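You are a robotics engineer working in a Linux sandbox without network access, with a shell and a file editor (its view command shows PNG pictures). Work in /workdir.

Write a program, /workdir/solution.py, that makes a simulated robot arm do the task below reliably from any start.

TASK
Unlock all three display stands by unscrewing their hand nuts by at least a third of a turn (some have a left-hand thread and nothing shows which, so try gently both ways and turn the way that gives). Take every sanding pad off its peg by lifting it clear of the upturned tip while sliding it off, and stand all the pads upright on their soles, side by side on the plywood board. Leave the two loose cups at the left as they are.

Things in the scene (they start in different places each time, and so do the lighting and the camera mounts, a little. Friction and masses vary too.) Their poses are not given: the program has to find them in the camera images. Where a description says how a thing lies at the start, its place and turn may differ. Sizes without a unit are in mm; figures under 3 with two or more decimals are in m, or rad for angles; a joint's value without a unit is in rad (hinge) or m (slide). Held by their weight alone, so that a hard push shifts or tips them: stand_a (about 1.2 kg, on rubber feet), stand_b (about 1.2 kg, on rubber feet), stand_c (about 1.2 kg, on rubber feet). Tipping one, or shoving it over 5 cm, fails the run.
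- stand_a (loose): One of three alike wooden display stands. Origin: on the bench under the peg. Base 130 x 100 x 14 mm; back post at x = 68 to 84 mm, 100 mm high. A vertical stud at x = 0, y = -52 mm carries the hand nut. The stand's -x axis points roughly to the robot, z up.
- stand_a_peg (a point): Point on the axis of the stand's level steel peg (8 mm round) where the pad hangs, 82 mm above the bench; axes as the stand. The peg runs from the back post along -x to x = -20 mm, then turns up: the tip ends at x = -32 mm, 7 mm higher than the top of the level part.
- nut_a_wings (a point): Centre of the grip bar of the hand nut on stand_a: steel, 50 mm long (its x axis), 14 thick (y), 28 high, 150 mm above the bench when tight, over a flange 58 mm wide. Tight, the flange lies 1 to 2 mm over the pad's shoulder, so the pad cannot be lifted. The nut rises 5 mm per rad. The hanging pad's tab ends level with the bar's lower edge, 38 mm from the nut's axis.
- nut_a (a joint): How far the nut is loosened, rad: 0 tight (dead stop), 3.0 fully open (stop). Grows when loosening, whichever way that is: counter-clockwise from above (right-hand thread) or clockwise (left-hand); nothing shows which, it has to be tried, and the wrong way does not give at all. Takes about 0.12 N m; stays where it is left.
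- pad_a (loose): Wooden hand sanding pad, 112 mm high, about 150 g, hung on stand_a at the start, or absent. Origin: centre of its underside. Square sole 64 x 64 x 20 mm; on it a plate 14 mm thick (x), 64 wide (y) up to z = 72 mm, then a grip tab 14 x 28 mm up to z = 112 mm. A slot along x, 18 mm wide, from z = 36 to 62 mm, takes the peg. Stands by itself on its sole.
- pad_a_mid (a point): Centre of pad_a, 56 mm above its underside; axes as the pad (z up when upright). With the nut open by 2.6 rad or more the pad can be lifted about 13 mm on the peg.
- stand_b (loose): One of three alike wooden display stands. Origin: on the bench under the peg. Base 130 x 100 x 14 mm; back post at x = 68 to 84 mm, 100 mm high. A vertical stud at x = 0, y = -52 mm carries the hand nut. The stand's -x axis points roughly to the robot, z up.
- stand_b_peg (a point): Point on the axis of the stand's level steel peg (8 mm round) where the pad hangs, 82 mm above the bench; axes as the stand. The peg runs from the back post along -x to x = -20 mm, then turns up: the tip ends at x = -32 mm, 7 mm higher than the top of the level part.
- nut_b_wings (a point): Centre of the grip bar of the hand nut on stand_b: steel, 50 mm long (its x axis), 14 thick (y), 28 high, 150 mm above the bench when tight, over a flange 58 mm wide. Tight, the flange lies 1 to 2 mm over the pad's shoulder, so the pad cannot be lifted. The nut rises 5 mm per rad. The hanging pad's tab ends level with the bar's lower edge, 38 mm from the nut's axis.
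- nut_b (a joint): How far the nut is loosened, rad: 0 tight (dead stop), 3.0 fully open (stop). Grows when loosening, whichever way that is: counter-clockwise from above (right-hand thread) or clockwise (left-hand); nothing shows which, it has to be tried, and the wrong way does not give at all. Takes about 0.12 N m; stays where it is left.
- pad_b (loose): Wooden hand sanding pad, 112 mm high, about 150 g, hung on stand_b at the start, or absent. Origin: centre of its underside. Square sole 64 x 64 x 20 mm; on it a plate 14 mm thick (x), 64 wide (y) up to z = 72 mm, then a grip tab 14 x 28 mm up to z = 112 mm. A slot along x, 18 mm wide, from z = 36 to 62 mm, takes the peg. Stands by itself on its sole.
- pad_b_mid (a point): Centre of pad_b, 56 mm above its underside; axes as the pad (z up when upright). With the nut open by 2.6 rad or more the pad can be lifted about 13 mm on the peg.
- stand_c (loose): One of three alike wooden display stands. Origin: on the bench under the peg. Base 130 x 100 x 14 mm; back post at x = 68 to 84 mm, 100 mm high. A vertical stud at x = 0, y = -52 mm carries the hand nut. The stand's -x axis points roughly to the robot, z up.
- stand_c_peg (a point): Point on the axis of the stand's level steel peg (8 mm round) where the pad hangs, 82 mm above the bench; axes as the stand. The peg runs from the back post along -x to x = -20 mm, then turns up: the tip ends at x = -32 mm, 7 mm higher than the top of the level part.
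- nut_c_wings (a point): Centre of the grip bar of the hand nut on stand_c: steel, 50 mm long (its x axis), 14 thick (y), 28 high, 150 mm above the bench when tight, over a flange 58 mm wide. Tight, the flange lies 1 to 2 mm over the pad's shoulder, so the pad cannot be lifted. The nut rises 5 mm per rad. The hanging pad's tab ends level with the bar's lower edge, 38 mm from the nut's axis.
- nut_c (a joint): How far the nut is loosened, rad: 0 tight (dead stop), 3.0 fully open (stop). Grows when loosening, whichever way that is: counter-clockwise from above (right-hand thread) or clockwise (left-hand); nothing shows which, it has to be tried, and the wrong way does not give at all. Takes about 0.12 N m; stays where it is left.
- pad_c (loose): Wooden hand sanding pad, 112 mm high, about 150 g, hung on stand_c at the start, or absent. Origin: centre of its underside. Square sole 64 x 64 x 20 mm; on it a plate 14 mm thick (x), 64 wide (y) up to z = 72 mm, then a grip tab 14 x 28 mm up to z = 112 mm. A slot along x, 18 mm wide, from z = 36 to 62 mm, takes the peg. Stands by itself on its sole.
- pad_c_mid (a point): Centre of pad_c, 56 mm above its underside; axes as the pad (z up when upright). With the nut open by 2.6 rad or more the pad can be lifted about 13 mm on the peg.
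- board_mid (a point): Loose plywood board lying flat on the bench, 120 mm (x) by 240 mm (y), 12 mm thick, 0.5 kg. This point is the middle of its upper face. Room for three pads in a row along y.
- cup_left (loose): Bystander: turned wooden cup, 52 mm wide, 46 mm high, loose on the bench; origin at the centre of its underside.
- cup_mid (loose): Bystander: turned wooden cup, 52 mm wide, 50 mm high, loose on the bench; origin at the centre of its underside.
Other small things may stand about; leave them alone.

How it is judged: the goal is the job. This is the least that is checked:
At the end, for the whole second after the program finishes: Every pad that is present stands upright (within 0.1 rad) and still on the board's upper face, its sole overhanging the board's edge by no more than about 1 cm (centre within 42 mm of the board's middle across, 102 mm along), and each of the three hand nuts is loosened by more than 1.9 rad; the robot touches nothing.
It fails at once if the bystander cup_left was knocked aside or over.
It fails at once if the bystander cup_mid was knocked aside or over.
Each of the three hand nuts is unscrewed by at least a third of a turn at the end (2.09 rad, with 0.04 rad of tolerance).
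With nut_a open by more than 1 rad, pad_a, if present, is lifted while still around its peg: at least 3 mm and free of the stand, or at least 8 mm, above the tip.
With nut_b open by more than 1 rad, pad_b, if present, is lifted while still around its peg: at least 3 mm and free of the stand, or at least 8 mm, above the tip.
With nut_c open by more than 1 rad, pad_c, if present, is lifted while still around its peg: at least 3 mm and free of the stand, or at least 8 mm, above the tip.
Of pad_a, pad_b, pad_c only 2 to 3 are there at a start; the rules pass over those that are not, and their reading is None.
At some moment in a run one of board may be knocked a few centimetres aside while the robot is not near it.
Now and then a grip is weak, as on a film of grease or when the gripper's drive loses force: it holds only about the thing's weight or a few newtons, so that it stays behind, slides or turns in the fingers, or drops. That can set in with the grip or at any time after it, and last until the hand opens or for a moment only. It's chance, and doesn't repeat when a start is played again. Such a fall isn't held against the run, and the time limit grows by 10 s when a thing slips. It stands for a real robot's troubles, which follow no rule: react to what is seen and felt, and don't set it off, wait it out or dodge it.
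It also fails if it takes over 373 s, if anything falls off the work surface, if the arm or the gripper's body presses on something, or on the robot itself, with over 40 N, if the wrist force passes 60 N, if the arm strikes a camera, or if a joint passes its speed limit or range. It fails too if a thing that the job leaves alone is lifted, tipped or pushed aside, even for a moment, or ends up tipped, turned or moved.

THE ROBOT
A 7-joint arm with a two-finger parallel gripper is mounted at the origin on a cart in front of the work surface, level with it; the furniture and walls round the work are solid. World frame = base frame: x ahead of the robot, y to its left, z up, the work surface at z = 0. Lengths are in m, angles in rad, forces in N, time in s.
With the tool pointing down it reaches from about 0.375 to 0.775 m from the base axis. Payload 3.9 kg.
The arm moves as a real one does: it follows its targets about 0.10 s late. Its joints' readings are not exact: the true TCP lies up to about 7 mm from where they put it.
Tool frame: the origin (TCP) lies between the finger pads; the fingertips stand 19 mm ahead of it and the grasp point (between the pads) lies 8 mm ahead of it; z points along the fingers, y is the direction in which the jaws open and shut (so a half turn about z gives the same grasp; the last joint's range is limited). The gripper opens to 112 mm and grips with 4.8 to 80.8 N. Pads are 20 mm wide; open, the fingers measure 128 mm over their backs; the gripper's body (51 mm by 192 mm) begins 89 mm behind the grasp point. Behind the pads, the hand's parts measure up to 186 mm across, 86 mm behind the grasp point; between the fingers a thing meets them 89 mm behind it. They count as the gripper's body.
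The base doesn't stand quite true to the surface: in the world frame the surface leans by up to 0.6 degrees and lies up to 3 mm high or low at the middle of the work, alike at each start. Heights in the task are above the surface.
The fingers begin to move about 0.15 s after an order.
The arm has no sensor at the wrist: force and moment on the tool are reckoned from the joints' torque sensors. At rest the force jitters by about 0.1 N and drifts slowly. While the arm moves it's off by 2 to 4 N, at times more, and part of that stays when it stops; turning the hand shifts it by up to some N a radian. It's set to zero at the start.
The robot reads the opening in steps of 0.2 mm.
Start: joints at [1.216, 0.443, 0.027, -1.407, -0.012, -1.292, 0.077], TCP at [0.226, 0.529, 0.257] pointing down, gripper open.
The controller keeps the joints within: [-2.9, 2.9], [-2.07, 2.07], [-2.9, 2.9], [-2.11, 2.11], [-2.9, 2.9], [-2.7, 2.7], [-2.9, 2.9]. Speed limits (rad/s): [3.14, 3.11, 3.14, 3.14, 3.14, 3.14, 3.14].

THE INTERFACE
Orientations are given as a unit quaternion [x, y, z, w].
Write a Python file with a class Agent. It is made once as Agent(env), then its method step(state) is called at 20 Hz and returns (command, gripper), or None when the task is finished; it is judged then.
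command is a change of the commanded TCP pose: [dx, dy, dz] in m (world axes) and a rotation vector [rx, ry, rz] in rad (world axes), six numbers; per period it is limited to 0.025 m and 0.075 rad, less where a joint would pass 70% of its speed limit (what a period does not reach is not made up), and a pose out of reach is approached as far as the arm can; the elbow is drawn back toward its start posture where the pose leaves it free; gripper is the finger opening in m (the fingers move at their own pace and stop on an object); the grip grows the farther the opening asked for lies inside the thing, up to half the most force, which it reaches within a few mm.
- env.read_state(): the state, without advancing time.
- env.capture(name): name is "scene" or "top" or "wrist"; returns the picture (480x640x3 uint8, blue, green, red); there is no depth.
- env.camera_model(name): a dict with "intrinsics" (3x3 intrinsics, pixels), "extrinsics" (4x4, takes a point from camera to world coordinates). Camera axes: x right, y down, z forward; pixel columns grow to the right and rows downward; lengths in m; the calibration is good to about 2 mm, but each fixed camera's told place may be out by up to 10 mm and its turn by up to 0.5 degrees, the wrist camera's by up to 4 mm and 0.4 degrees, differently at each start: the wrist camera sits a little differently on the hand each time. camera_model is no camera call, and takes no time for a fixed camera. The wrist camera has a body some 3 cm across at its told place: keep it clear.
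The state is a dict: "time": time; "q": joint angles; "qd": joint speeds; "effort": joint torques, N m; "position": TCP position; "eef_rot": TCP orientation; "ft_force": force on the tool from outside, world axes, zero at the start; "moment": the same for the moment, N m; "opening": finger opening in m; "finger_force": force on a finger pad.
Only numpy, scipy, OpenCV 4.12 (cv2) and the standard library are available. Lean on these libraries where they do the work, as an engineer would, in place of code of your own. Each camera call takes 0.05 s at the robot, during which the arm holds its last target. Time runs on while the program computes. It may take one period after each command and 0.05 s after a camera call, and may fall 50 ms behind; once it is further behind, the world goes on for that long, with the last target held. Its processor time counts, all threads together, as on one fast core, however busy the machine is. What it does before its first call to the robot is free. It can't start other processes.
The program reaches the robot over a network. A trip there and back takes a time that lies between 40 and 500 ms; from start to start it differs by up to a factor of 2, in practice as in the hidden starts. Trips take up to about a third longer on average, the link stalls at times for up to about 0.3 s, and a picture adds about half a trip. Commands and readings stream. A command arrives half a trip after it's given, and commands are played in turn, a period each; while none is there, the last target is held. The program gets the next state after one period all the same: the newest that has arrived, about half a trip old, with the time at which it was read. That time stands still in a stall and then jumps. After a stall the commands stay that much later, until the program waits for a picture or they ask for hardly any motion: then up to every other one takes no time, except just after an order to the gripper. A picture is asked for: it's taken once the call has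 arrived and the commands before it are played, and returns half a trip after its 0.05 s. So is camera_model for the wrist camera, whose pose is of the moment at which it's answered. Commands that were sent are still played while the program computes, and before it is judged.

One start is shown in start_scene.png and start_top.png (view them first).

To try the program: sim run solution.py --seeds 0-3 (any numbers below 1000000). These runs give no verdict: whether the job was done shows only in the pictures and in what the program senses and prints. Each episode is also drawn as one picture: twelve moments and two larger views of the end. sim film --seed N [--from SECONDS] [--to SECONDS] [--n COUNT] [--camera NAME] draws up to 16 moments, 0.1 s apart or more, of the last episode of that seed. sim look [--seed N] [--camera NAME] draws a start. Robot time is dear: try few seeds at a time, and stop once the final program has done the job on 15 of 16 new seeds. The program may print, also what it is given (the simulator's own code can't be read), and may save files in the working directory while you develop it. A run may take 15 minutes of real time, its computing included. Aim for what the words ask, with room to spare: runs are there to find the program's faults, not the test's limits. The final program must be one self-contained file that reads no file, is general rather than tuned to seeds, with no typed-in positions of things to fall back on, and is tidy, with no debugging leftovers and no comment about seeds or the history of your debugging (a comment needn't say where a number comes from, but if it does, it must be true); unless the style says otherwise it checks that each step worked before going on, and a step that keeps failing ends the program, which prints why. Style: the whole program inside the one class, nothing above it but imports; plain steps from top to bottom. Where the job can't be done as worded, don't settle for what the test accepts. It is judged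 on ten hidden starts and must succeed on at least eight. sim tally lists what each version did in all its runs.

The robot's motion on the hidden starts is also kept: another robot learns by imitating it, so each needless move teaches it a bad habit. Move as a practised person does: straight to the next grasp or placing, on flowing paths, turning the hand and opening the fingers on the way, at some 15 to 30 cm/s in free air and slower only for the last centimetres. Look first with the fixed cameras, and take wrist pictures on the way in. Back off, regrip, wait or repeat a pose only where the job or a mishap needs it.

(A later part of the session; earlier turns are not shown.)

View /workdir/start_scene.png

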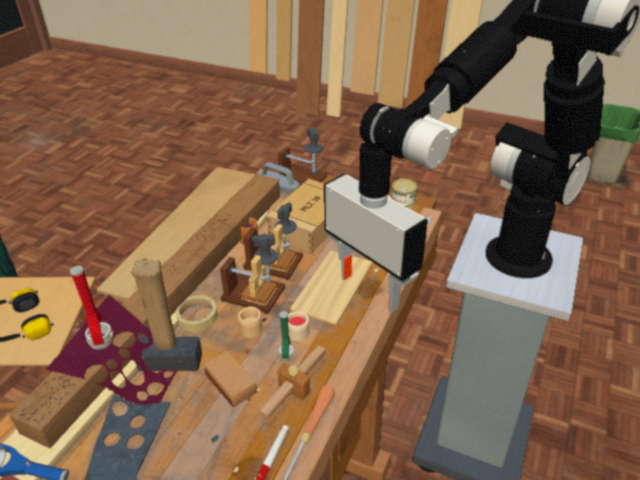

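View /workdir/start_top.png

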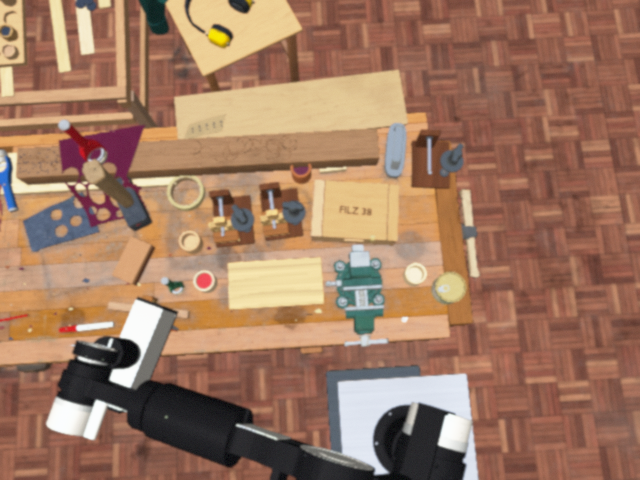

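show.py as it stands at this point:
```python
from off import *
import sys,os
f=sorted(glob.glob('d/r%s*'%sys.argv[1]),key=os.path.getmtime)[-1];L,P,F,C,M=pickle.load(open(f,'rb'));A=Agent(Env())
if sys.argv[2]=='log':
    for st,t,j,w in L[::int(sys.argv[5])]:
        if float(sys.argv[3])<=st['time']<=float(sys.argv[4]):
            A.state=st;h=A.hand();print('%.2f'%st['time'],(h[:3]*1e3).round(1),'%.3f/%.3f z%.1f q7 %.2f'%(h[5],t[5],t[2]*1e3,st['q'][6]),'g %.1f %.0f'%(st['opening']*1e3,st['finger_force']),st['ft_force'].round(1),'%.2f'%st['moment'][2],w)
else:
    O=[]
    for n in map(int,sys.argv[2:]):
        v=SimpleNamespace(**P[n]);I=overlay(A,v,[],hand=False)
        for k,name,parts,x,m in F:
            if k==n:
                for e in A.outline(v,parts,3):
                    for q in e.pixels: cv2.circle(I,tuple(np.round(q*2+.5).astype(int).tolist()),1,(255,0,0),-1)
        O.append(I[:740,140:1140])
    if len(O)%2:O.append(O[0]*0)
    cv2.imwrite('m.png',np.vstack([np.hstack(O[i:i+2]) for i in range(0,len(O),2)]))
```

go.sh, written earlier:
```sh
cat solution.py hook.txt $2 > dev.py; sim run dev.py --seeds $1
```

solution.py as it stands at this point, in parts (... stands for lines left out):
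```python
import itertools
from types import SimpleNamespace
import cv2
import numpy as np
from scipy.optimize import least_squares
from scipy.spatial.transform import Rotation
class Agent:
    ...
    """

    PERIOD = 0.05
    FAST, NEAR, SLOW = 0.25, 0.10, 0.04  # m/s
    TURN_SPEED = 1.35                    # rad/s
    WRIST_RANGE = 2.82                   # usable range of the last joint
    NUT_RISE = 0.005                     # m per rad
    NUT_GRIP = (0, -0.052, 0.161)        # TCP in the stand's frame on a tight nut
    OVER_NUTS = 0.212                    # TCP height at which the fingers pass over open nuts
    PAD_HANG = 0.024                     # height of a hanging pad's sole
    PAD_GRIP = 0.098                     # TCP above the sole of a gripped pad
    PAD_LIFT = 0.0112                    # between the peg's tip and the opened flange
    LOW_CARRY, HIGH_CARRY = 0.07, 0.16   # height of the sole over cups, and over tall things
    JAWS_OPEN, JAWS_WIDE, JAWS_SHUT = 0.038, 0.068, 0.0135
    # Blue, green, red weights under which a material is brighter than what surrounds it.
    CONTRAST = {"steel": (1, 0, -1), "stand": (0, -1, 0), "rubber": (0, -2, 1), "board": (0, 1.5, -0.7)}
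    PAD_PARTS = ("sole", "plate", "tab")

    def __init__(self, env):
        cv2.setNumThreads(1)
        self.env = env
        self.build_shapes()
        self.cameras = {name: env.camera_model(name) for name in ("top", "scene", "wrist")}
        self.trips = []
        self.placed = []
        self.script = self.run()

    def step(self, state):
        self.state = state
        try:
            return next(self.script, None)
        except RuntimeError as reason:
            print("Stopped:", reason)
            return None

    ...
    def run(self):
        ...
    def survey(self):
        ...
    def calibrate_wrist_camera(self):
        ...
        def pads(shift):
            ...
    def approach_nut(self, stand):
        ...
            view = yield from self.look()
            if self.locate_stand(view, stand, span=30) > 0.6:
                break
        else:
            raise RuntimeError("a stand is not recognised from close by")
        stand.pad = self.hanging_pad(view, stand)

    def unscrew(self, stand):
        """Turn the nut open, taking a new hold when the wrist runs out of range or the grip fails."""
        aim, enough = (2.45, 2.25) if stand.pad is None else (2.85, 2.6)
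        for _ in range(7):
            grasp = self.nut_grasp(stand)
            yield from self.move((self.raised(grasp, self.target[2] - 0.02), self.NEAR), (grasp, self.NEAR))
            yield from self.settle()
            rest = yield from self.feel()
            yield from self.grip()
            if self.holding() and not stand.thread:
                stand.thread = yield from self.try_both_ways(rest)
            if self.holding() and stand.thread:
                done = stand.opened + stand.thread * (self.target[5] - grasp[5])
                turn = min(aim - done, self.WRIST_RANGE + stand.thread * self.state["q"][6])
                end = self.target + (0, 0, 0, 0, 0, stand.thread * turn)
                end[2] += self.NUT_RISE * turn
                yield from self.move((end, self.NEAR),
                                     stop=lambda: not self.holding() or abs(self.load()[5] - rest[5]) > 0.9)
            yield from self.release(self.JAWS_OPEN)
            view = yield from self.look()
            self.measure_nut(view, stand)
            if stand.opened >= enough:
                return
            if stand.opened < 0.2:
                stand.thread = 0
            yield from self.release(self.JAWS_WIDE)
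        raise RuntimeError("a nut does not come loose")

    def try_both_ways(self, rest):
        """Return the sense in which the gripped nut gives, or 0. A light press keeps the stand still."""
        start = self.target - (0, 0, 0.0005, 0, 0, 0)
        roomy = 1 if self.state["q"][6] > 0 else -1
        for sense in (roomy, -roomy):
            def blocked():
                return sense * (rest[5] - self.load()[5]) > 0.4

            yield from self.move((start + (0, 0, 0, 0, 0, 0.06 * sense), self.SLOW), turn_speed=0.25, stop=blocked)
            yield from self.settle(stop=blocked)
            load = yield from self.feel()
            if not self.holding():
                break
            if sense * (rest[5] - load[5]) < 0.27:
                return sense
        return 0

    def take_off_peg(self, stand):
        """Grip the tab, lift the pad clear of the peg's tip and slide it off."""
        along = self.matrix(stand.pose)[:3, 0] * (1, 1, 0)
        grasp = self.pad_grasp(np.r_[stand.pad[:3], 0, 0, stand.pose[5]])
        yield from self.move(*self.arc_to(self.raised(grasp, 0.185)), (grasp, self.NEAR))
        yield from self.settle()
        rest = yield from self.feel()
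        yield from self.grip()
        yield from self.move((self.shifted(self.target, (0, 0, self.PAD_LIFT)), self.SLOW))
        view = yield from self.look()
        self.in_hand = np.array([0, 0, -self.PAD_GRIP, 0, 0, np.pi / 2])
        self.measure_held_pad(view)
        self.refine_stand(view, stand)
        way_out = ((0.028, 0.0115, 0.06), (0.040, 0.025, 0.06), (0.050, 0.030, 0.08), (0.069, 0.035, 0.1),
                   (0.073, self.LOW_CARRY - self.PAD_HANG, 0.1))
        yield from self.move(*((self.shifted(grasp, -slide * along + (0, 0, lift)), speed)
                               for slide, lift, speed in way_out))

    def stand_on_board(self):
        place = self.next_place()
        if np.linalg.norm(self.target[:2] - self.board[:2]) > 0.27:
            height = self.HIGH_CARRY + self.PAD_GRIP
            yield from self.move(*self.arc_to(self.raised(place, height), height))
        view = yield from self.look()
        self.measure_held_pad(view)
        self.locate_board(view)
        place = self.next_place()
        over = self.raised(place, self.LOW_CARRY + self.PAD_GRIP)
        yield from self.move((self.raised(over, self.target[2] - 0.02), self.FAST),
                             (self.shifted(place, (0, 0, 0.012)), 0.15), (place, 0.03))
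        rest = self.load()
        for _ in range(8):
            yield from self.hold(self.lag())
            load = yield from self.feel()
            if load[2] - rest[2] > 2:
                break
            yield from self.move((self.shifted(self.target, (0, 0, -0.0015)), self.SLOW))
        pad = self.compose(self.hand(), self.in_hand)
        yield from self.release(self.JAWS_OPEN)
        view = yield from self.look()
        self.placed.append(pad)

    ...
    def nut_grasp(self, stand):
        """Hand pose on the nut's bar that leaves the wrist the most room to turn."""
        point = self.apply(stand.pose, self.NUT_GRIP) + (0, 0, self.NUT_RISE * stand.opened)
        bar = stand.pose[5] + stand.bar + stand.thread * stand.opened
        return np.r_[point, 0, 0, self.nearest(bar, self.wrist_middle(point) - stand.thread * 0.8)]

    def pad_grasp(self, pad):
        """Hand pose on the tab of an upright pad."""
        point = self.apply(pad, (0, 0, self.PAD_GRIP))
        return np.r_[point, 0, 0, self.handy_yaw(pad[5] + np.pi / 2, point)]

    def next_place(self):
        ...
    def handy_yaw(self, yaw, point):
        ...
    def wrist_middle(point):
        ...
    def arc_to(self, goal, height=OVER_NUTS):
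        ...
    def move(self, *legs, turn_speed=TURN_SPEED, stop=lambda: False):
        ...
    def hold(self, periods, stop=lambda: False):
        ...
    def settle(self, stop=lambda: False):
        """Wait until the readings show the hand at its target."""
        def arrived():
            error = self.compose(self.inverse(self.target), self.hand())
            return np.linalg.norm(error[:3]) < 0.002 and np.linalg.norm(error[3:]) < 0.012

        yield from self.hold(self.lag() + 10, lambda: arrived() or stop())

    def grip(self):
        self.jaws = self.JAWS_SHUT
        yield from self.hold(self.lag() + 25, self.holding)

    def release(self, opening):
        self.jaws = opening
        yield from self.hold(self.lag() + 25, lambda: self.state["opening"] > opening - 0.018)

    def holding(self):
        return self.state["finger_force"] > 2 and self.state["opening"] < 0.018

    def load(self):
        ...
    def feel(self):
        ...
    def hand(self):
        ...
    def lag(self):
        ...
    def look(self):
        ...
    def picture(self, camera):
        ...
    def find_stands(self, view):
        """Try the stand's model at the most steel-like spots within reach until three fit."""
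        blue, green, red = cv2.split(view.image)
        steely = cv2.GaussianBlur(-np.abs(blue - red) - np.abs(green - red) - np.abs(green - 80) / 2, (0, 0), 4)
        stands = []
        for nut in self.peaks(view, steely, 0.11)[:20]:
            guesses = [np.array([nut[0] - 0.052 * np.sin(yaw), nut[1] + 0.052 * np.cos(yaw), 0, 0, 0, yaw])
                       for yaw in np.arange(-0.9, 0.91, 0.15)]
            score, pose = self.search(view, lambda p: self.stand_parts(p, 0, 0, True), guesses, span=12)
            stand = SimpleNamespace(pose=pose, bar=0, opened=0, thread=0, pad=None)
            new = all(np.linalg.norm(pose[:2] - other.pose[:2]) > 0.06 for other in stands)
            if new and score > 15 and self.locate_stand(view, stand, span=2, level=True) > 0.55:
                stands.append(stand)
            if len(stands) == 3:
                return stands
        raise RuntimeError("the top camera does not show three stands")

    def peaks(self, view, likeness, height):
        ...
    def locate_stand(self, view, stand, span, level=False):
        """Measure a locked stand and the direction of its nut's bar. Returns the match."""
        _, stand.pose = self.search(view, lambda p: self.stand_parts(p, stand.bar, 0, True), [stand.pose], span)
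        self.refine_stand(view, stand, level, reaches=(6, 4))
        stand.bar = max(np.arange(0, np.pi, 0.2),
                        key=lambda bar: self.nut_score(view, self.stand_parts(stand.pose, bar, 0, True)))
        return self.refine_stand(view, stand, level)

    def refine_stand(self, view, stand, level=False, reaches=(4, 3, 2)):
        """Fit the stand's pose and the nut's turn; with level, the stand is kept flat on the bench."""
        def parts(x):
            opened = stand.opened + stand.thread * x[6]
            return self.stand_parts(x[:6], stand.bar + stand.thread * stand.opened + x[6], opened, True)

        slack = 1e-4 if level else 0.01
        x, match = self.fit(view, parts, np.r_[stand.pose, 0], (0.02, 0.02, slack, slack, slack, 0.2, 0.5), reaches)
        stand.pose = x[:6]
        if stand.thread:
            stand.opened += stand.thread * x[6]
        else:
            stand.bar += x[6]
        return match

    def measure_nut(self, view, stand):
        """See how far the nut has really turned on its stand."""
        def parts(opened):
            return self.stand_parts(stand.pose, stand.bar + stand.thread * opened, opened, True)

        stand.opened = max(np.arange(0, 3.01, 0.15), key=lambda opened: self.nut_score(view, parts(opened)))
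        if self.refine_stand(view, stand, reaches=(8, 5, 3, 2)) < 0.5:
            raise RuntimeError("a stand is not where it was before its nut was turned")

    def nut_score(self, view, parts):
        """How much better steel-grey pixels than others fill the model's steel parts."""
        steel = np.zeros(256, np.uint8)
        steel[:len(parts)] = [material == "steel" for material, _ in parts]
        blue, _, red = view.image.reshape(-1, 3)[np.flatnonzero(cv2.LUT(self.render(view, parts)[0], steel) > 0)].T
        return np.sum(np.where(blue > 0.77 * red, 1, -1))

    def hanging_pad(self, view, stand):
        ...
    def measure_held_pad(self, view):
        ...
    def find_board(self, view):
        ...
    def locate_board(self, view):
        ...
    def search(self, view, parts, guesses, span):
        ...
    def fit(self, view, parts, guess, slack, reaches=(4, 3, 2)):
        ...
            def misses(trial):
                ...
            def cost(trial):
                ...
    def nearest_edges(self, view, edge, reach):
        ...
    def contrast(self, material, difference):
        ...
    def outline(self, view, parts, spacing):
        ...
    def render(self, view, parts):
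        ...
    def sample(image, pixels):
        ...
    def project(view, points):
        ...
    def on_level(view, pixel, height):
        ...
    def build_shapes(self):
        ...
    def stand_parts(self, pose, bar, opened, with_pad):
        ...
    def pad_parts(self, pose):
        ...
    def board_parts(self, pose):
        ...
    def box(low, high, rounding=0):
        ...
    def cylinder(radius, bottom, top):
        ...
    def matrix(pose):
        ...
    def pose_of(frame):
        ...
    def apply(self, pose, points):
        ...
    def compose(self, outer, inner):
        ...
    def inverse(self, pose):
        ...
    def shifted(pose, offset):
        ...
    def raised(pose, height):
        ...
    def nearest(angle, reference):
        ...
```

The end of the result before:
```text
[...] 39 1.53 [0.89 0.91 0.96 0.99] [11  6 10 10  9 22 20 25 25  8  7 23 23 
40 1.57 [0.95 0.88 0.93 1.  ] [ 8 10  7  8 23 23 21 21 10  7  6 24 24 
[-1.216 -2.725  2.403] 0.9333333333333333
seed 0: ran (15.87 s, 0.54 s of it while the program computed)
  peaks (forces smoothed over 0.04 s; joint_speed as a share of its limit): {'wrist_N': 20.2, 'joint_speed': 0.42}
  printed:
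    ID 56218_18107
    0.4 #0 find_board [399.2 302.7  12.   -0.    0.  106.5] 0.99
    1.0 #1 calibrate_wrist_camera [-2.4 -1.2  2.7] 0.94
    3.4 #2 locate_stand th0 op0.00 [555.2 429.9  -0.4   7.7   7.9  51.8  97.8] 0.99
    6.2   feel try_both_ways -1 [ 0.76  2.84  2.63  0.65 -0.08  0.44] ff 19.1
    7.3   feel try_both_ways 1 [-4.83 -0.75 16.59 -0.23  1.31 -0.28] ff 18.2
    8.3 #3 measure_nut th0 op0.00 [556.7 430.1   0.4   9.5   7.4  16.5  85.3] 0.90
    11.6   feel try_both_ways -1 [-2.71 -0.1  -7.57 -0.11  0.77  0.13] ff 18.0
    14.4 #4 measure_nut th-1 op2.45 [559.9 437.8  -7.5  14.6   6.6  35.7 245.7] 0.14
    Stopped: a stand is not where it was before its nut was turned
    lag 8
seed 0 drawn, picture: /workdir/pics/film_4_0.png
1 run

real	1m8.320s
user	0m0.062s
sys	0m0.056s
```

```bash
cd /workdir; python3 show.py 56218 log 4 15 2;python3 show.py 56218 2 3 4
```

View /workdir/m.png

```text
4.10 [566.  371.8 198.5] 1.325/1.350 z166.5 q7 -0.66 g 38.0 0 [-0.8 -0.5  0.1] 0.02 unscrew/move
4.19 [562.6 373.5 190.7] 1.338/1.350 z161.3 q7 -0.66 g 38.0 0 [-1.5  0.4 -0.3] 0.02 unscrew/move
4.29 [560.8 375.7 182.8] 1.346/1.350 z160.2 q7 -0.67 g 38.0 0 [-1.2  0.3  0.4] 0.02 unscrew/move
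4.40 [559.7 377.  172.1] 1.349/1.350 z160.2 q7 -0.67 g 38.0 0 [-1.5  0.2 -0.3] 0.03 unscrew/settle/hold
4.48 [559.1 377.4 165.1] 1.350/1.350 z160.2 q7 -0.67 g 38.0 0 [-1.6  1.1  1. ] 0.00 unscrew/settle/hold
4.58 [558.8 377.6 161. ] 1.351/1.350 z160.2 q7 -0.67 g 38.0 0 [-1.3  0.4  0.1] 0.03 unscrew/feel/feel/hold
4.69 [559.1 377.6 160.6] 1.351/1.350 z160.2 q7 -0.67 g 38.0 0 [-2.1  0.6  0.4] 0.01 unscrew/feel/feel/hold
4.79 [559.2 377.5 160.6] 1.351/1.350 z160.2 q7 -0.67 g 38.0 0 [-2.2  0.4  0.3] 0.04 unscrew/grip/hold
4.90 [559.3 377.4 160.6] 1.351/1.350 z160.2 q7 -0.67 g 38.0 0 [-2.1  0.6  0.1] 0.00 unscrew/grip/hold
4.99 [559.3 377.2 160.5] 1.351/1.350 z160.2 q7 -0.67 g 38.0 0 [-2.2  0.3 -0.1] 0.02 unscrew/grip/hold
5.10 [559.1 377.  160.3] 1.351/1.350 z160.2 q7 -0.67 g 38.0 0 [-1.9  0.3  0.3] 0.04 unscrew/grip/hold
5.19 [559.2 376.9 160.3] 1.350/1.350 z160.2 q7 -0.67 g 31.2 0 [-2.2 -0.1  0.7] 0.06 unscrew/grip/hold
5.28 [558.9 377.4 160.2] 1.351/1.350 z160.2 q7 -0.67 g 20.3 0 [-1.6 -0.2  0.1] 0.04 unscrew/grip/hold
5.40 [559.7 377.5 160.2] 1.352/1.349 z160.2 q7 -0.67 g 14.0 2 [ 2.6 -0.7 -1.6] -0.03 unscrew/try_both_ways/move
5.49 [559.6 377.5 160.2] 1.351/1.342 z160.1 q7 -0.67 g 14.0 18 [ 2.5 -1.7 -1.3] -0.06 unscrew/try_both_ways/move
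5.60 [559.5 377.8 160.2] 1.351/1.324 z160.0 q7 -0.67 g 14.0 18 [ 1.9 -3.6  1. ] -0.09 unscrew/try_both_ways/move
5.69 [559.6 377.7 160.2] 1.351/1.303 z159.8 q7 -0.66 g 14.0 18 [ 1.  -3.7  1.9] -0.06 unscrew/try_both_ways/move
5.79 [559.6 377.6 160.2] 1.347/1.292 z159.7 q7 -0.66 g 14.0 18 [ 0.7 -2.8  2.9] 0.01 unscrew/try_both_ways/move
5.90 [559.6 377.7 160.2] 1.335/1.290 z159.7 q7 -0.65 g 14.0 18 [ 0.8 -3.1  2.4] 0.29 unscrew/try_both_ways/move
5.98 [559.4 377.9 160.1] 1.319/1.290 z159.7 q7 -0.63 g 14.0 19 [ 0.  -0.7  3.5] 0.37 unscrew/try_both_ways/settle/hold
6.09 [559.1 377.7 160.1] 1.300/1.290 z159.7 q7 -0.62 g 14.0 19 [-1.1  3.7  2.2] 0.46 unscrew/try_both_ways/feel/feel/hold
6.20 [559.  377.5 160.1] 1.291/1.290 z159.7 q7 -0.61 g 14.0 19 [-1.5  3.9  2.7] 0.46 unscrew/try_both_ways/move
6.30 [558.9 377.5 160.1] 1.290/1.297 z159.7 q7 -0.61 g 14.0 19 [-1.5  3.6  0.6] 0.42 unscrew/try_both_ways/move
6.39 [558.9 377.5 160.2] 1.289/1.315 z159.7 q7 -0.61 g 14.0 19 [-0.9  3.1  0.1] 0.40 unscrew/try_both_ways/move
6.49 [558.9 377.5 160.2] 1.289/1.340 z159.7 q7 -0.61 g 14.0 19 [-0.9  3.1 -0. ] 0.41 unscrew/try_both_ways/move
6.59 [558.9 377.5 160.2] 1.289/1.365 z159.7 q7 -0.61 g 14.0 19 [-1.   3.   0.1] 0.39 unscrew/try_both_ways/move
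6.65 [558.9 377.4 160.2] 1.295/1.388 z159.7 q7 -0.62 g 14.0 18 [-1.9  3.6 -0.1] 0.28 unscrew/try_both_ways/move
6.79 [558.9 377.8 160.2] 1.325/1.404 z159.7 q7 -0.64 g 13.8 18 [-5.3  0.3  2.9] -0.11 unscrew/try_both_ways/move
6.89 [558.9 377.9 160.1] 1.351/1.409 z159.7 q7 -0.66 g 14.0 18 [-6.2 -0.2 16.5] -0.26 unscrew/try_both_ways/move
6.98 [559.  377.9 160.2] 1.373/1.410 z159.7 q7 -0.68 g 14.0 18 [-7.6 -0.9 16. ] -0.23 unscrew/try_both_ways/settle/hold
7.10 [559.  377.9 160.3] 1.396/1.410 z159.7 q7 -0.70 g 14.0 18 [-7.5 -0.4 16.8] -0.25 unscrew/try_both_ways/settle/hold
7.20 [559.  377.9 160.4] 1.406/1.410 z159.7 q7 -0.71 g 14.0 18 [-6.7  0.1 16.9] -0.28 unscrew/try_both_ways/feel/feel/hold
7.30 [559.  377.9 160.4] 1.408/1.410 z159.7 q7 -0.71 g 14.0 18 [-6.4 -0.6 16.6] -0.26 unscrew/release/hold
7.39 [559.  377.9 160.4] 1.409/1.410 z159.7 q7 -0.71 g 14.0 18 [-6.5 -0.7 16.7] -0.24 unscrew/release/hold
7.47 [559.  377.9 160.4] 1.409/1.410 z159.7 q7 -0.71 g 14.0 18 [-6.3 -0.9 16.5] -0.26 unscrew/release/hold
7.60 [559.  377.9 160.4] 1.409/1.410 z159.7 q7 -0.71 g 14.0 18 [-6.2 -0.7 16.7] -0.27 unscrew/release/hold
7.67 [559.1 377.9 160.3] 1.410/1.410 z159.7 q7 -0.72 g 14.3 0 [-0.   1.5  1.1] -0.06 unscrew/release/hold
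7.79 [558.3 377.3 159.5] 1.411/1.410 z159.7 q7 -0.72 g 26.4 0 [-0.7  1.8 -1.4] -0.07 unscrew/look/hold
7.88 [558.4 376.9 159.3] 1.411/1.410 z159.7 q7 -0.72 g 35.8 0 [-0.8  1.1 -0.1] -0.05 unscrew/release/hold
8.42 [559.6 376.5 159.7] 1.410/1.410 z159.7 q7 -0.72 g 38.0 0 [-2.2  0.7 -0.1] 0.01 unscrew/release/hold
8.52 [559.7 376.6 160.2] 1.410/1.410 z159.7 q7 -0.72 g 38.0 0 [-1.4  0.4 -0.4] 0.01 unscrew/release/hold
8.61 [559.7 376.6 160.4] 1.410/1.410 z159.7 q7 -0.72 g 38.0 0 [-1.5  0.6 -0.6] 0.00 unscrew/release/hold
8.72 [559.7 376.7 160.4] 1.410/1.410 z159.7 q7 -0.72 g 42.4 0 [-1.5  0.6 -0.6] 0.01 unscrew/release/hold
8.82 [559.5 376.9 160.4] 1.410/1.409 z159.7 q7 -0.72 g 53.5 0 [-2.   1.  -0.7] 0.01 unscrew/move
8.91 [559.4 377.  160.3] 1.410/1.406 z160.1 q7 -0.72 g 64.4 0 [-1.6  0.6 -0.5] 0.01 unscrew/move
9.02 [559.3 377.1 160.3] 1.410/1.401 z160.7 q7 -0.72 g 67.5 0 [-2.1  0.3 -0.4] 0.04 unscrew/move
9.11 [559.3 377.2 160.3] 1.410/1.400 z160.9 q7 -0.72 g 68.0 0 [-2.2 -0.1 -0.6] 0.06 unscrew/move
9.22 [559.1 377.3 160.3] 1.409/1.400 z160.9 q7 -0.72 g 68.0 0 [-2.3 -0.2  0. ] 0.07 unscrew/feel/feel/hold
9.28 [559.  377.4 160.3] 1.406/1.400 z160.9 q7 -0.72 g 68.0 0 [-1.8  0.   0.7] 0.03 unscrew/grip/hold
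9.41 [558.9 377.7 160.8] 1.402/1.400 z160.9 q7 -0.71 g 68.0 0 [-1.6  0.2 -0.9] 0.04 unscrew/grip/hold
9.53 [559.4 377.  161.2] 1.400/1.400 z160.9 q7 -0.71 g 68.0 0 [-0.8 -0.1 -1.4] 0.02 unscrew/grip/hold
9.62 [559.7 376.3 161.3] 1.399/1.400 z160.9 q7 -0.71 g 68.0 0 [-1.7  0.3 -0.7] 0.03 unscrew/grip/hold
9.70 [559.8 376.1 161.3] 1.398/1.400 z160.9 q7 -0.71 g 66.1 0 [-2.  -0.7 -0.8] 0.06 unscrew/grip/hold
9.78 [559.9 375.9 161.3] 1.398/1.400 z160.9 q7 -0.71 g 57.4 0 [-2.  -0.9 -0.8] 0.07 unscrew/grip/hold
9.91 [559.8 376.  161.4] 1.398/1.400 z160.9 q7 -0.71 g 42.1 0 [-1.7 -0.9  0.4] 0.05 unscrew/grip/hold
10.02 [559.5 376.6 161.4] 1.399/1.400 z160.9 q7 -0.71 g 28.6 0 [-2.6 -1.2 -0.2] 0.12 unscrew/grip/hold
10.12 [558.9 376.7 161.4] 1.399/1.400 z160.9 q7 -0.71 g 16.5 0 [-0.9  0.9  0.1] -0.03 unscrew/grip/hold
10.22 [558.7 376.9 161.3] 1.399/1.399 z160.9 q7 -0.71 g 14.0 7 [-0.9  0.  -0.3] 0.03 unscrew/try_both_ways/move
10.32 [558.7 376.9 161.3] 1.399/1.392 z160.8 q7 -0.71 g 14.0 18 [-0.5 -0.2 -0.5] 0.01 unscrew/try_both_ways/move
10.40 [558.7 376.9 161.3] 1.399/1.374 z160.7 q7 -0.71 g 14.0 18 [-0.5  0.  -0.6] 0.01 unscrew/try_both_ways/move
10.52 [558.7 376.8 161.3] 1.399/1.353 z160.5 q7 -0.71 g 14.0 18 [-0.5  0.3 -0.8] -0.00 unscrew/try_both_ways/move
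10.62 [558.6 376.9 161.4] 1.395/1.342 z160.4 q7 -0.71 g 14.0 18 [ 0.3  0.4 -1.5] 0.13 unscrew/try_both_ways/move
10.72 [558.3 376.9 161.4] 1.382/1.340 z160.4 q7 -0.69 g 14.0 18 [-1.   0.9 -6.6] 0.17 unscrew/try_both_ways/move
10.82 [557.9 377.2 161.6] 1.362/1.340 z160.4 q7 -0.68 g 13.8 18 [-1.6  1.3 -9. ] 0.15 unscrew/try_both_ways/settle/hold
10.93 [558.  377.4 162.1] 1.347/1.340 z160.4 q7 -0.66 g 14.0 18 [ -2.3   2.  -11.3] 0.21 unscrew/try_both_ways/settle/hold
11.00 [558.2 377.4 162.3] 1.342/1.340 z160.4 q7 -0.66 g 14.0 18 [ -1.5   1.9 -12. ] 0.17 unscrew/try_both_ways/settle/hold
11.12 [558.4 377.4 162.5] 1.340/1.340 z160.4 q7 -0.65 g 14.0 18 [ -2.5   0.9 -12. ] 0.18 unscrew/try_both_ways/settle/hold
11.22 [558.4 377.4 162.5] 1.340/1.340 z160.4 q7 -0.65 g 14.0 18 [ -2.6   0.8 -11.9] 0.21 unscrew/try_both_ways/settle/hold
11.32 [558.4 377.4 162.4] 1.339/1.340 z160.4 q7 -0.65 g 14.0 18 [ -3.    0.3 -11.2] 0.21 unscrew/try_both_ways/settle/hold
11.39 [558.2 377.2 162. ] 1.339/1.340 z160.4 q7 -0.65 g 14.0 18 [-4.   0.3 -8.7] 0.18 unscrew/try_both_ways/feel/feel/hold
11.52 [558.  377.1 161.7] 1.339/1.340 z160.4 q7 -0.65 g 14.0 18 [-5.  -0.2 -6.5] 0.15 unscrew/try_both_ways/feel/feel/hold
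11.62 [558.  377.1 161.6] 1.339/1.326 z160.5 q7 -0.65 g 14.0 18 [-5.2  0.2 -6.4] 0.14 unscrew/move
11.72 [558.1 377.1 161.4] 1.339/1.259 z160.8 q7 -0.65 g 13.8 18 [-2.5  0.7 -5.9] 0.10 unscrew/move
11.82 [558.1 377.  161.4] 1.338/1.137 z161.4 q7 -0.65 g 13.8 18 [-3.1  1.8 -6.1] 0.09 unscrew/move
11.93 [558.2 377.1 161.4] 1.329/1.002 z162.1 q7 -0.64 g 13.8 18 [-2.9  1.8 -6.7] 0.12 unscrew/move
12.03 [559.4 376.8 161.5] 1.280/0.867 z162.8 q7 -0.60 g 14.0 18 [ -1.8   1.1 -10.4] 0.25 unscrew/move
12.09 [560.  376.4 161.4] 1.216/0.732 z163.4 q7 -0.54 g 14.0 20 [-3.6  3.7 -7.6] 0.43 unscrew/move
12.22 [561.1 376.  161.8] 1.048/0.597 z164.1 q7 -0.39 g 14.0 18 [ -0.8   2.2 -10.8] 0.10 unscrew/move
12.32 [561.6 375.8 162.2] 0.925/0.462 z164.8 q7 -0.28 g 14.0 18 [  0.2   2.  -11.7] 0.09 unscrew/move
12.43 [561.4 375.8 162.6] 0.779/0.327 z165.5 q7 -0.14 g 14.0 19 [  2.8  -0.2 -14.6] 0.15 unscrew/move
12.52 [561.7 377.6 163.3] 0.657/0.192 z166.1 q7 -0.03 g 14.0 29 [  3.2   4.8 -15.2] 0.55 unscrew/move
12.62 [562.3 379.7 164.4] 0.523/0.057 z166.8 q7 0.09 g 14.3 35 [  3.7   5.5 -13.1] 0.61 unscrew/move
12.72 [562.7 380.1 165.2] 0.388/-0.078 z167.5 q7 0.22 g 14.3 33 [  5.    5.1 -13.9] 0.39 unscrew/move
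12.80 [562.4 379.3 165.6] 0.275/-0.213 z168.2 q7 0.33 g 14.3 32 [  5.7   3.8 -13.9] 0.19 unscrew/move
12.92 [562.1 378.6 166.2] 0.117/-0.348 z168.8 q7 0.47 g 14.3 36 [  4.8   2.1 -13.4] 0.32 unscrew/move
13.01 [563.2 379.6 167.2] -0.007/-0.483 z169.5 q7 0.59 g 14.3 38 [  7.4   3.5 -12. ] 0.19 unscrew/move
13.12 [563.4 380.1 168.3] -0.153/-0.618 z170.2 q7 0.73 g 14.3 41 [  6.    3.5 -11.7] 0.16 unscrew/move
13.22 [563.2 379.8 168.9] -0.288/-0.753 z170.9 q7 0.85 g 14.5 40 [  5.4   2.2 -12.7] -0.04 unscrew/move
13.32 [562.6 379.3 169.2] -0.426/-0.888 z171.5 q7 0.98 g 14.5 42 [  3.2   1.3 -12.5] 0.32 unscrew/move
13.41 [563.1 379.8 170. ] -0.533/-1.023 z172.2 q7 1.08 g 15.0 44 [ 5.8  3.2 -9.9] 0.89 unscrew/move
13.50 [564.7 381.  171.8] -0.655/-1.090 z172.6 q7 1.20 g 15.7 45 [ 8.1  4.  -4.4] 0.95 unscrew/release/hold
13.62 [566.  382.3 174.3] -0.822/-1.090 z172.6 q7 1.36 g 16.9 49 [ 9.2  2.6 -1.5] 1.07 unscrew/release/hold
13.71 [567.  383.1 175.9] -0.934/-1.090 z172.6 q7 1.47 g 17.9 49 [9.7 4.2 2.2] 1.05 unscrew/release/hold
13.82 [568.4 383.8 178.1] -1.050/-1.090 z172.6 q7 1.58 g 18.1 52 [8.7 5.3 9.6] 1.12 unscrew/release/hold
13.93 [567.7 383.6 177.9] -1.083/-1.090 z172.6 q7 1.61 g 21.1 8 [4.5 0.7 9. ] -0.13 unscrew/look/hold
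14.02 [563.5 382.7 175.1] -1.086/-1.090 z172.6 q7 1.62 g 30.7 2 [ 2.4 -2.4 -1.9] -0.27 unscrew/look/hold
```

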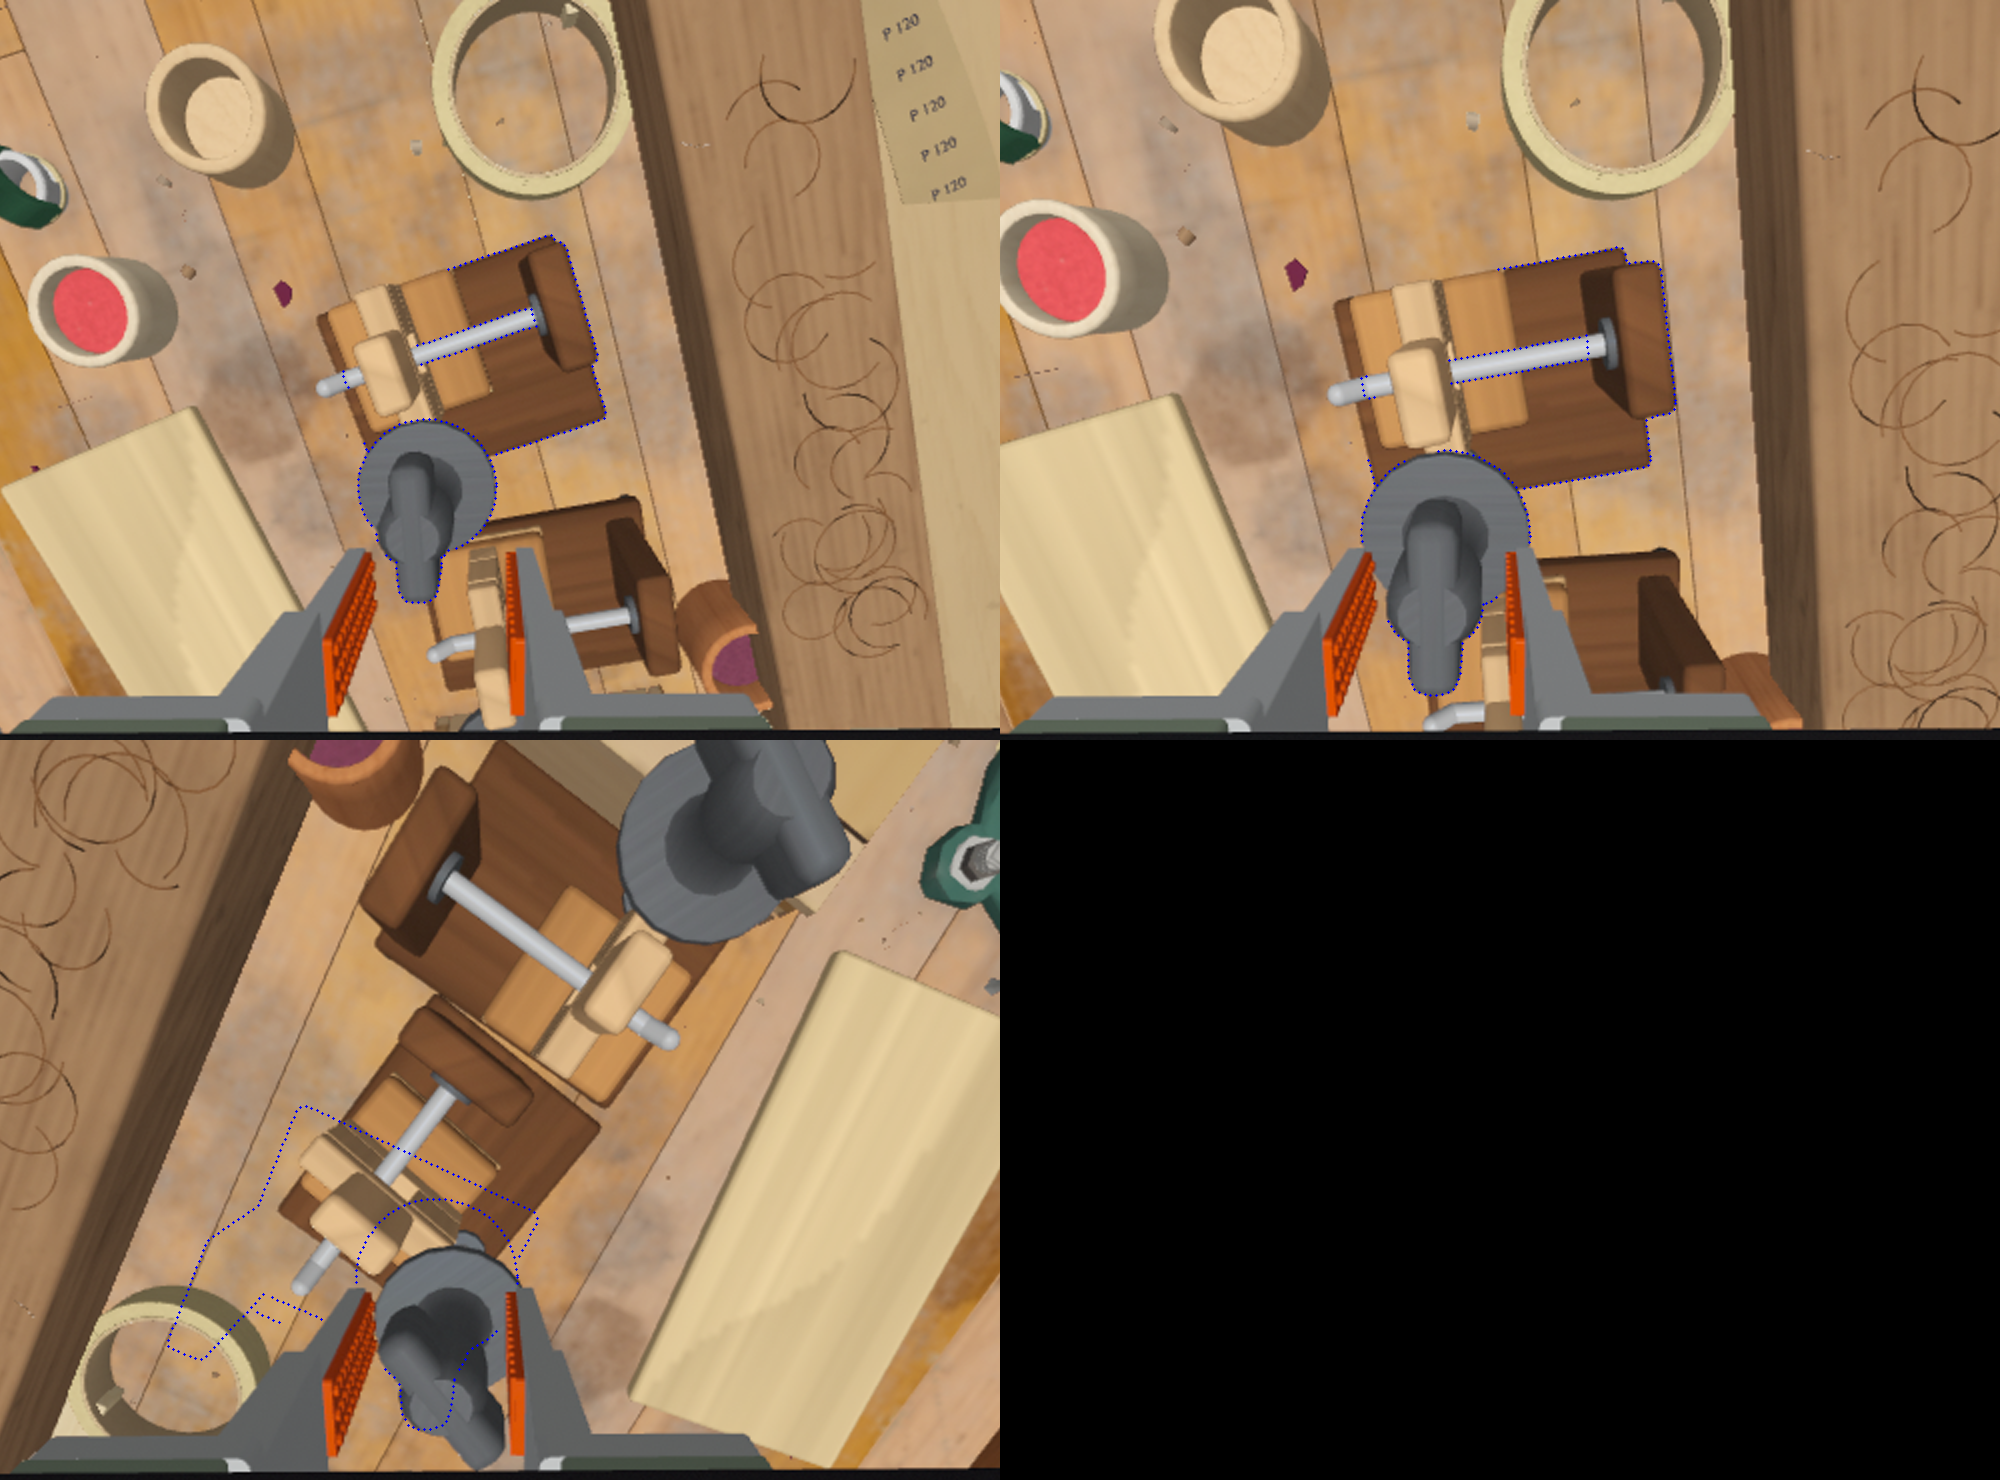

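```bash
cd /workdir; cat > ed.py <<'E'
s=open('solution.py').read()
def rep(a,b):
    global s
    assert s.count(a)==1,(s.count(a),a)
    s=s.replace(a,b)
def between(a,b,c):
    global s
    i=s.index(a);j=s.index(b,i);s=s[:i]+c+s[j:]
def save(): open('solution.py','w').write(s)
E
python3 - <<'E'
from ed import *
between('    def unscrew','    def take_off_peg','''    def unscrew(self, stand):
        """Turn the nut open, taking a new hold when the wrist runs out of range or the grip fails."""
        aim, enough = (2.45, 2.25) if stand.pad is None else (2.85, 2.6)
        for _ in range(7):
            grasp = self.nut_grasp(stand)
            yield from self.move((self.raised(grasp, self.target[2] - 0.02), self.NEAR), (grasp, self.NEAR))
            yield from self.settle()
            yield from self.grip()
            if self.holding() and not stand.thread:
                yield from self.try_both_ways(stand)
            if self.holding() and stand.thread:
                yield from self.turn_nut(stand, aim)
            yield from self.release(self.JAWS_OPEN)
            view = yield from self.look()
            self.measure_nut(view, stand)
            if abs(stand.turned) >= enough:
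                return
            yield from self.release(self.JAWS_WIDE)
        raise RuntimeError("a nut does not come loose")

    def try_both_ways(self, stand):
        """Nudge the gripped nut each way until it is felt to give and seen to turn on a still stand."""
        start = self.shifted(self.target, (0, 0, -self.NUT_PRESS))
        roomy = 1 if self.state["q"][6] > 0 else -1
        for sense, nudge, limit in ((roomy, 0.06, 0.33), (-roomy, 0.06, 0.4), (roomy, 0.1, 0.45), (-roomy, 0.1, 0.45)):
            def blocked():
                return -sense * self.load()[5] - self.NUT_RISE * self.load()[2] > limit

            facing = stand.pose[5]
            yield from self.move((start + (0, 0, 0, 0, 0, sense * nudge), self.SLOW), turn_speed=0.25)
            yield from self.settle(stop=blocked)
            if not self.holding():
                return
            if blocked():
                continue
            self.refine_stand(self.picture("wrist"), stand, reaches=(6, 3, 2))
            if sense * stand.turned > nudge / 2 and sense * (stand.pose[5] - facing) < nudge / 4:
                stand.thread = sense
                return

    def turn_nut(self, stand, aim):
        """Follow the thread as far as the wrist allows. A light press keeps the stand from turning along."""
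        def trouble():
            return not (self.holding() and -9 < self.load()[2] < 35 and abs(self.load()[5]) < 0.9)

        turn = min(aim - abs(stand.turned), self.WRIST_RANGE + stand.thread * self.state["q"][6])
        start = self.shifted(self.target, (0, 0, -self.NUT_PRESS * (self.load()[2] < 4)))
        end = start + (0, 0, self.NUT_RISE * turn, 0, 0, stand.thread * turn)
        yield from self.move((start, 0.01), (end, self.NEAR), stop=trouble)
        yield from self.hold(2)

''')
rep("    NUT_GRIP =","    NUT_PRESS = 0.0007                   # how far the hand sinks to press on a gripped nut\n    NUT_GRIP =")
rep("0.068, 0.0135","0.068, 0.0136")
rep("""        rest = yield from self.feel()
        yield from self.grip()""","        yield from self.grip()")
between("        rest = self.load()\n        for _ in range(8)","            yield from self.move((self.shifted(self.target, (0, 0, -0.0015","""        self.tare()
        for _ in range(8):
            yield from self.hold(self.lag() + 2)
            if self.load()[2] > 2:
                break
""")
between("        point = self.apply(stand.pose, self.NUT_GRIP)","        return np.r_[point","""        point = self.apply(stand.pose, self.NUT_GRIP) + (0, 0, self.NUT_RISE * abs(stand.turned))
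        bar = stand.pose[5] + stand.bar + stand.turned
""")
between("    def grip","    def release","""    def grip(self):
        self.jaws = self.JAWS_SHUT
        yield from self.hold(self.lag() + 25, lambda: self.state["opening"] < 0.03)
        self.tare()
        yield from self.hold(15, self.holding)

""")
between("    def load","    def hand",'''    def tare(self):
        self.rest = np.mean(self.loads[-6:], axis=0)

    def load(self):
        """Force and moment on the tool since the last tare, lightly smoothed."""
        return np.mean(self.loads[-3:], axis=0) - self.rest

''')
rep("        self.state = state\n","        self.state = state\n        self.loads.append(np.r_[state[\"ft_force\"], state[\"moment\"]])\n")
rep("        self.trips = []\n","        self.trips, self.loads = [], []\n")
rep("bar=0, opened=0,","bar=0, turned=0,")
between("        self.refine_stand(view, stand, level, reaches=(6, 4))","    def nut_score",'''        self.refine_stand(view, stand, level, reaches=(6, 4))
        stand.turned = 0
        stand.bar = max(np.arange(0, np.pi, 0.2),
                        key=lambda bar: self.nut_score(view, self.stand_parts(stand.pose, bar, 0, True)))
        match = self.refine_stand(view, stand, level)
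        stand.bar, stand.turned = stand.bar + stand.turned, 0
        return match

    def refine_stand(self, view, stand, level=False, reaches=(4, 3, 2)):
        """Fit the stand's pose and the nut's turn; with level, the stand is kept flat on the bench."""
        slack = 1e-4 if level else 0.01
        x, match = self.fit(view, lambda x: self.stand_parts(x[:6], stand.bar + x[6], stand.thread * x[6], True),
                            np.r_[stand.pose, stand.turned], (0.02, 0.02, slack, slack, slack, 0.2, 0.5), reaches)
        stand.pose, stand.turned = x[:6], x[6]
        return match

    def measure_nut(self, view, stand):
        """See how far the nut has really turned on its stand."""
        def parts(pose, turned):
            return self.stand_parts(pose, stand.bar + turned, abs(turned), True)

        axis = np.r_[self.apply(stand.pose, (0, -0.052, 0)), stand.pose[3:]]
        guesses = [self.compose(axis + (0, 0, 0, 0, 0, twist), np.array([0, 0.052, 0, 0, 0, 0]))
                   for twist in np.linspace(-0.3, 0.3, 7)]
        _, stand.pose = self.search(view, lambda pose: parts(pose, stand.turned), guesses, span=8)
        stand.turned = max(stand.thread * np.arange(0, 3.01, 0.15),
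                           key=lambda turned: self.nut_score(view, parts(stand.pose, turned)))
        if self.refine_stand(view, stand, reaches=(6, 4, 3, 2)) < 0.5:
            raise RuntimeError("a stand is not where it was before its nut was turned")

''')
save()
h=open('hook.txt').read();h=h[:h.index("    def feel")].replace("n+=' th%d op%.2f'%(st.thread,st.opened+st.thread*x[6])","n+=' th%d'%st.thread+(str(s.load()[[0,1,2,5]].round(2)) if n[:3]=='try' else '')")
open('hook.txt','w').write(h)
E
sh go.sh 0
```

```text
seed 0: ran (79.37 s, 1.48 s of it while the program computed)
  peaks (forces smoothed over 0.04 s; joint_speed as a share of its limit): {'wrist_N': 36.01, 'joint_speed': 0.49}
  printed:
    ID 56218_18721
    0.4 #0 find_board [399.2 302.7  12.   -0.    0.  106.5] 0.99
    1.1 #1 calibrate_wrist_camera [-2.4 -1.2  2.7] 0.93
    3.5 #2 locate_stand th0 [555.2 429.9  -0.2   7.9   8.1  51.9  96.2] 0.99
    7.2 #3 try_both_ways th0[-8.1  -3.69 25.45 -0.32] [556.5 430.4   0.3   8.9   7.2  22.6  74.4] 0.92
    10.2 #4 measure_nut th1 [ 558.9  430.6   -0.2    3.     1.3   21.4 2170.3] 0.93
    17.0 #5 measure_nut th1 [ 556.5  430.7    0.1    9.7    6.3   21.2 2843.5] 0.96
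    20.9 #6 measure_held_pad [  -2.1    0.7 -100.1    6.1   -2.8 1569.3] 0.77
    20.9 #6 take_off_peg th1 [ 555.3  430.5    2.6    7.6   18.3   19.9 2843.5] 0.91
    23.1 #7 measure_held_pad [  -2.6    1.2 -102.6    4.2   -6.2 1568.4] 0.85
    23.1 #7 locate_board [389.6 306.1  11.9   0.3  -0.1 119.3] 0.99
    33.0 #9 locate_stand th0 [566.4 294.8  -2.2  11.3   1.5 -95.4 -59. ] 0.99
    36.1 #10 try_both_ways th0[ 1.36 -1.2  -8.31 -0.25] [564.6 294.6  -0.3   6.8  -0.6 -49.   19.6] 0.94
    37.5 #11 try_both_ways th0[-2.86 -2.08  1.47  0.15] [564.4 295.2  -0.3  10.7  -1.8 -57.3 -82.5] 0.93
    39.5 #12 measure_nut th-1 [ 564.1  292.8    0.3    9.8   -3.7  -53.4 -812.1] 0.93
    47.1 #13 measure_nut th-1 [  563.8   293.6    -0.2    13.9    -0.3   -53.3 -2831.6] 0.96
    51.5 #14 measure_held_pad [   1.5    0.4 -101.1   -7.9   -0.2 1570.1] 0.44
    51.5 #14 take_off_peg th-1 [  564.5   293.2    -0.5     9.3    -3.9   -54.3 -2829.4] 0.95
    53.6 #15 measure_held_pad [   0.2    0.4  -99.3   16.4   -2.4 1569.5] 0.77
    53.6 #15 locate_board [400.9 279.1   7.6   1.9  -0.8 127.6] 0.89
    59.5 #17 locate_stand th0 [ 531.1  -74.9   -2.5   19.4    4.  -223.2 -101.6] 0.99
    62.5 #18 try_both_ways th0[-0.56  1.2  12.44  0.21] [ 531.3  -75.5   -2.2   18.9    3.5 -227.8  -34.3] 0.97
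    66.0 #19 measure_nut th-1 [  532.4   -77.1    -2.9     9.9    -0.7  -226.9 -2849.6] 0.86
    70.0 #20 measure_held_pad [   1.5    0.6 -101.9  -16.9   -0.4 1571.4] 0.44
    70.0 #20 take_off_peg th-1 [  532.3   -75.9    -2.6    16.     -2.5  -227.9 -2844.9] 0.96
    73.8 #21 measure_held_pad [   1.6    0.5  -99.3   -4.    -4.  1571.9] 0.87
    73.8 #21 locate_board [403.6 277.5   7.2   2.   -1.  123.1] 0.94
    Done: three nuts unscrewed, 3 pads on the board.
    lag 8
seed 0 drawn, picture: /workdir/pics/film_5_0.png
1 run
```

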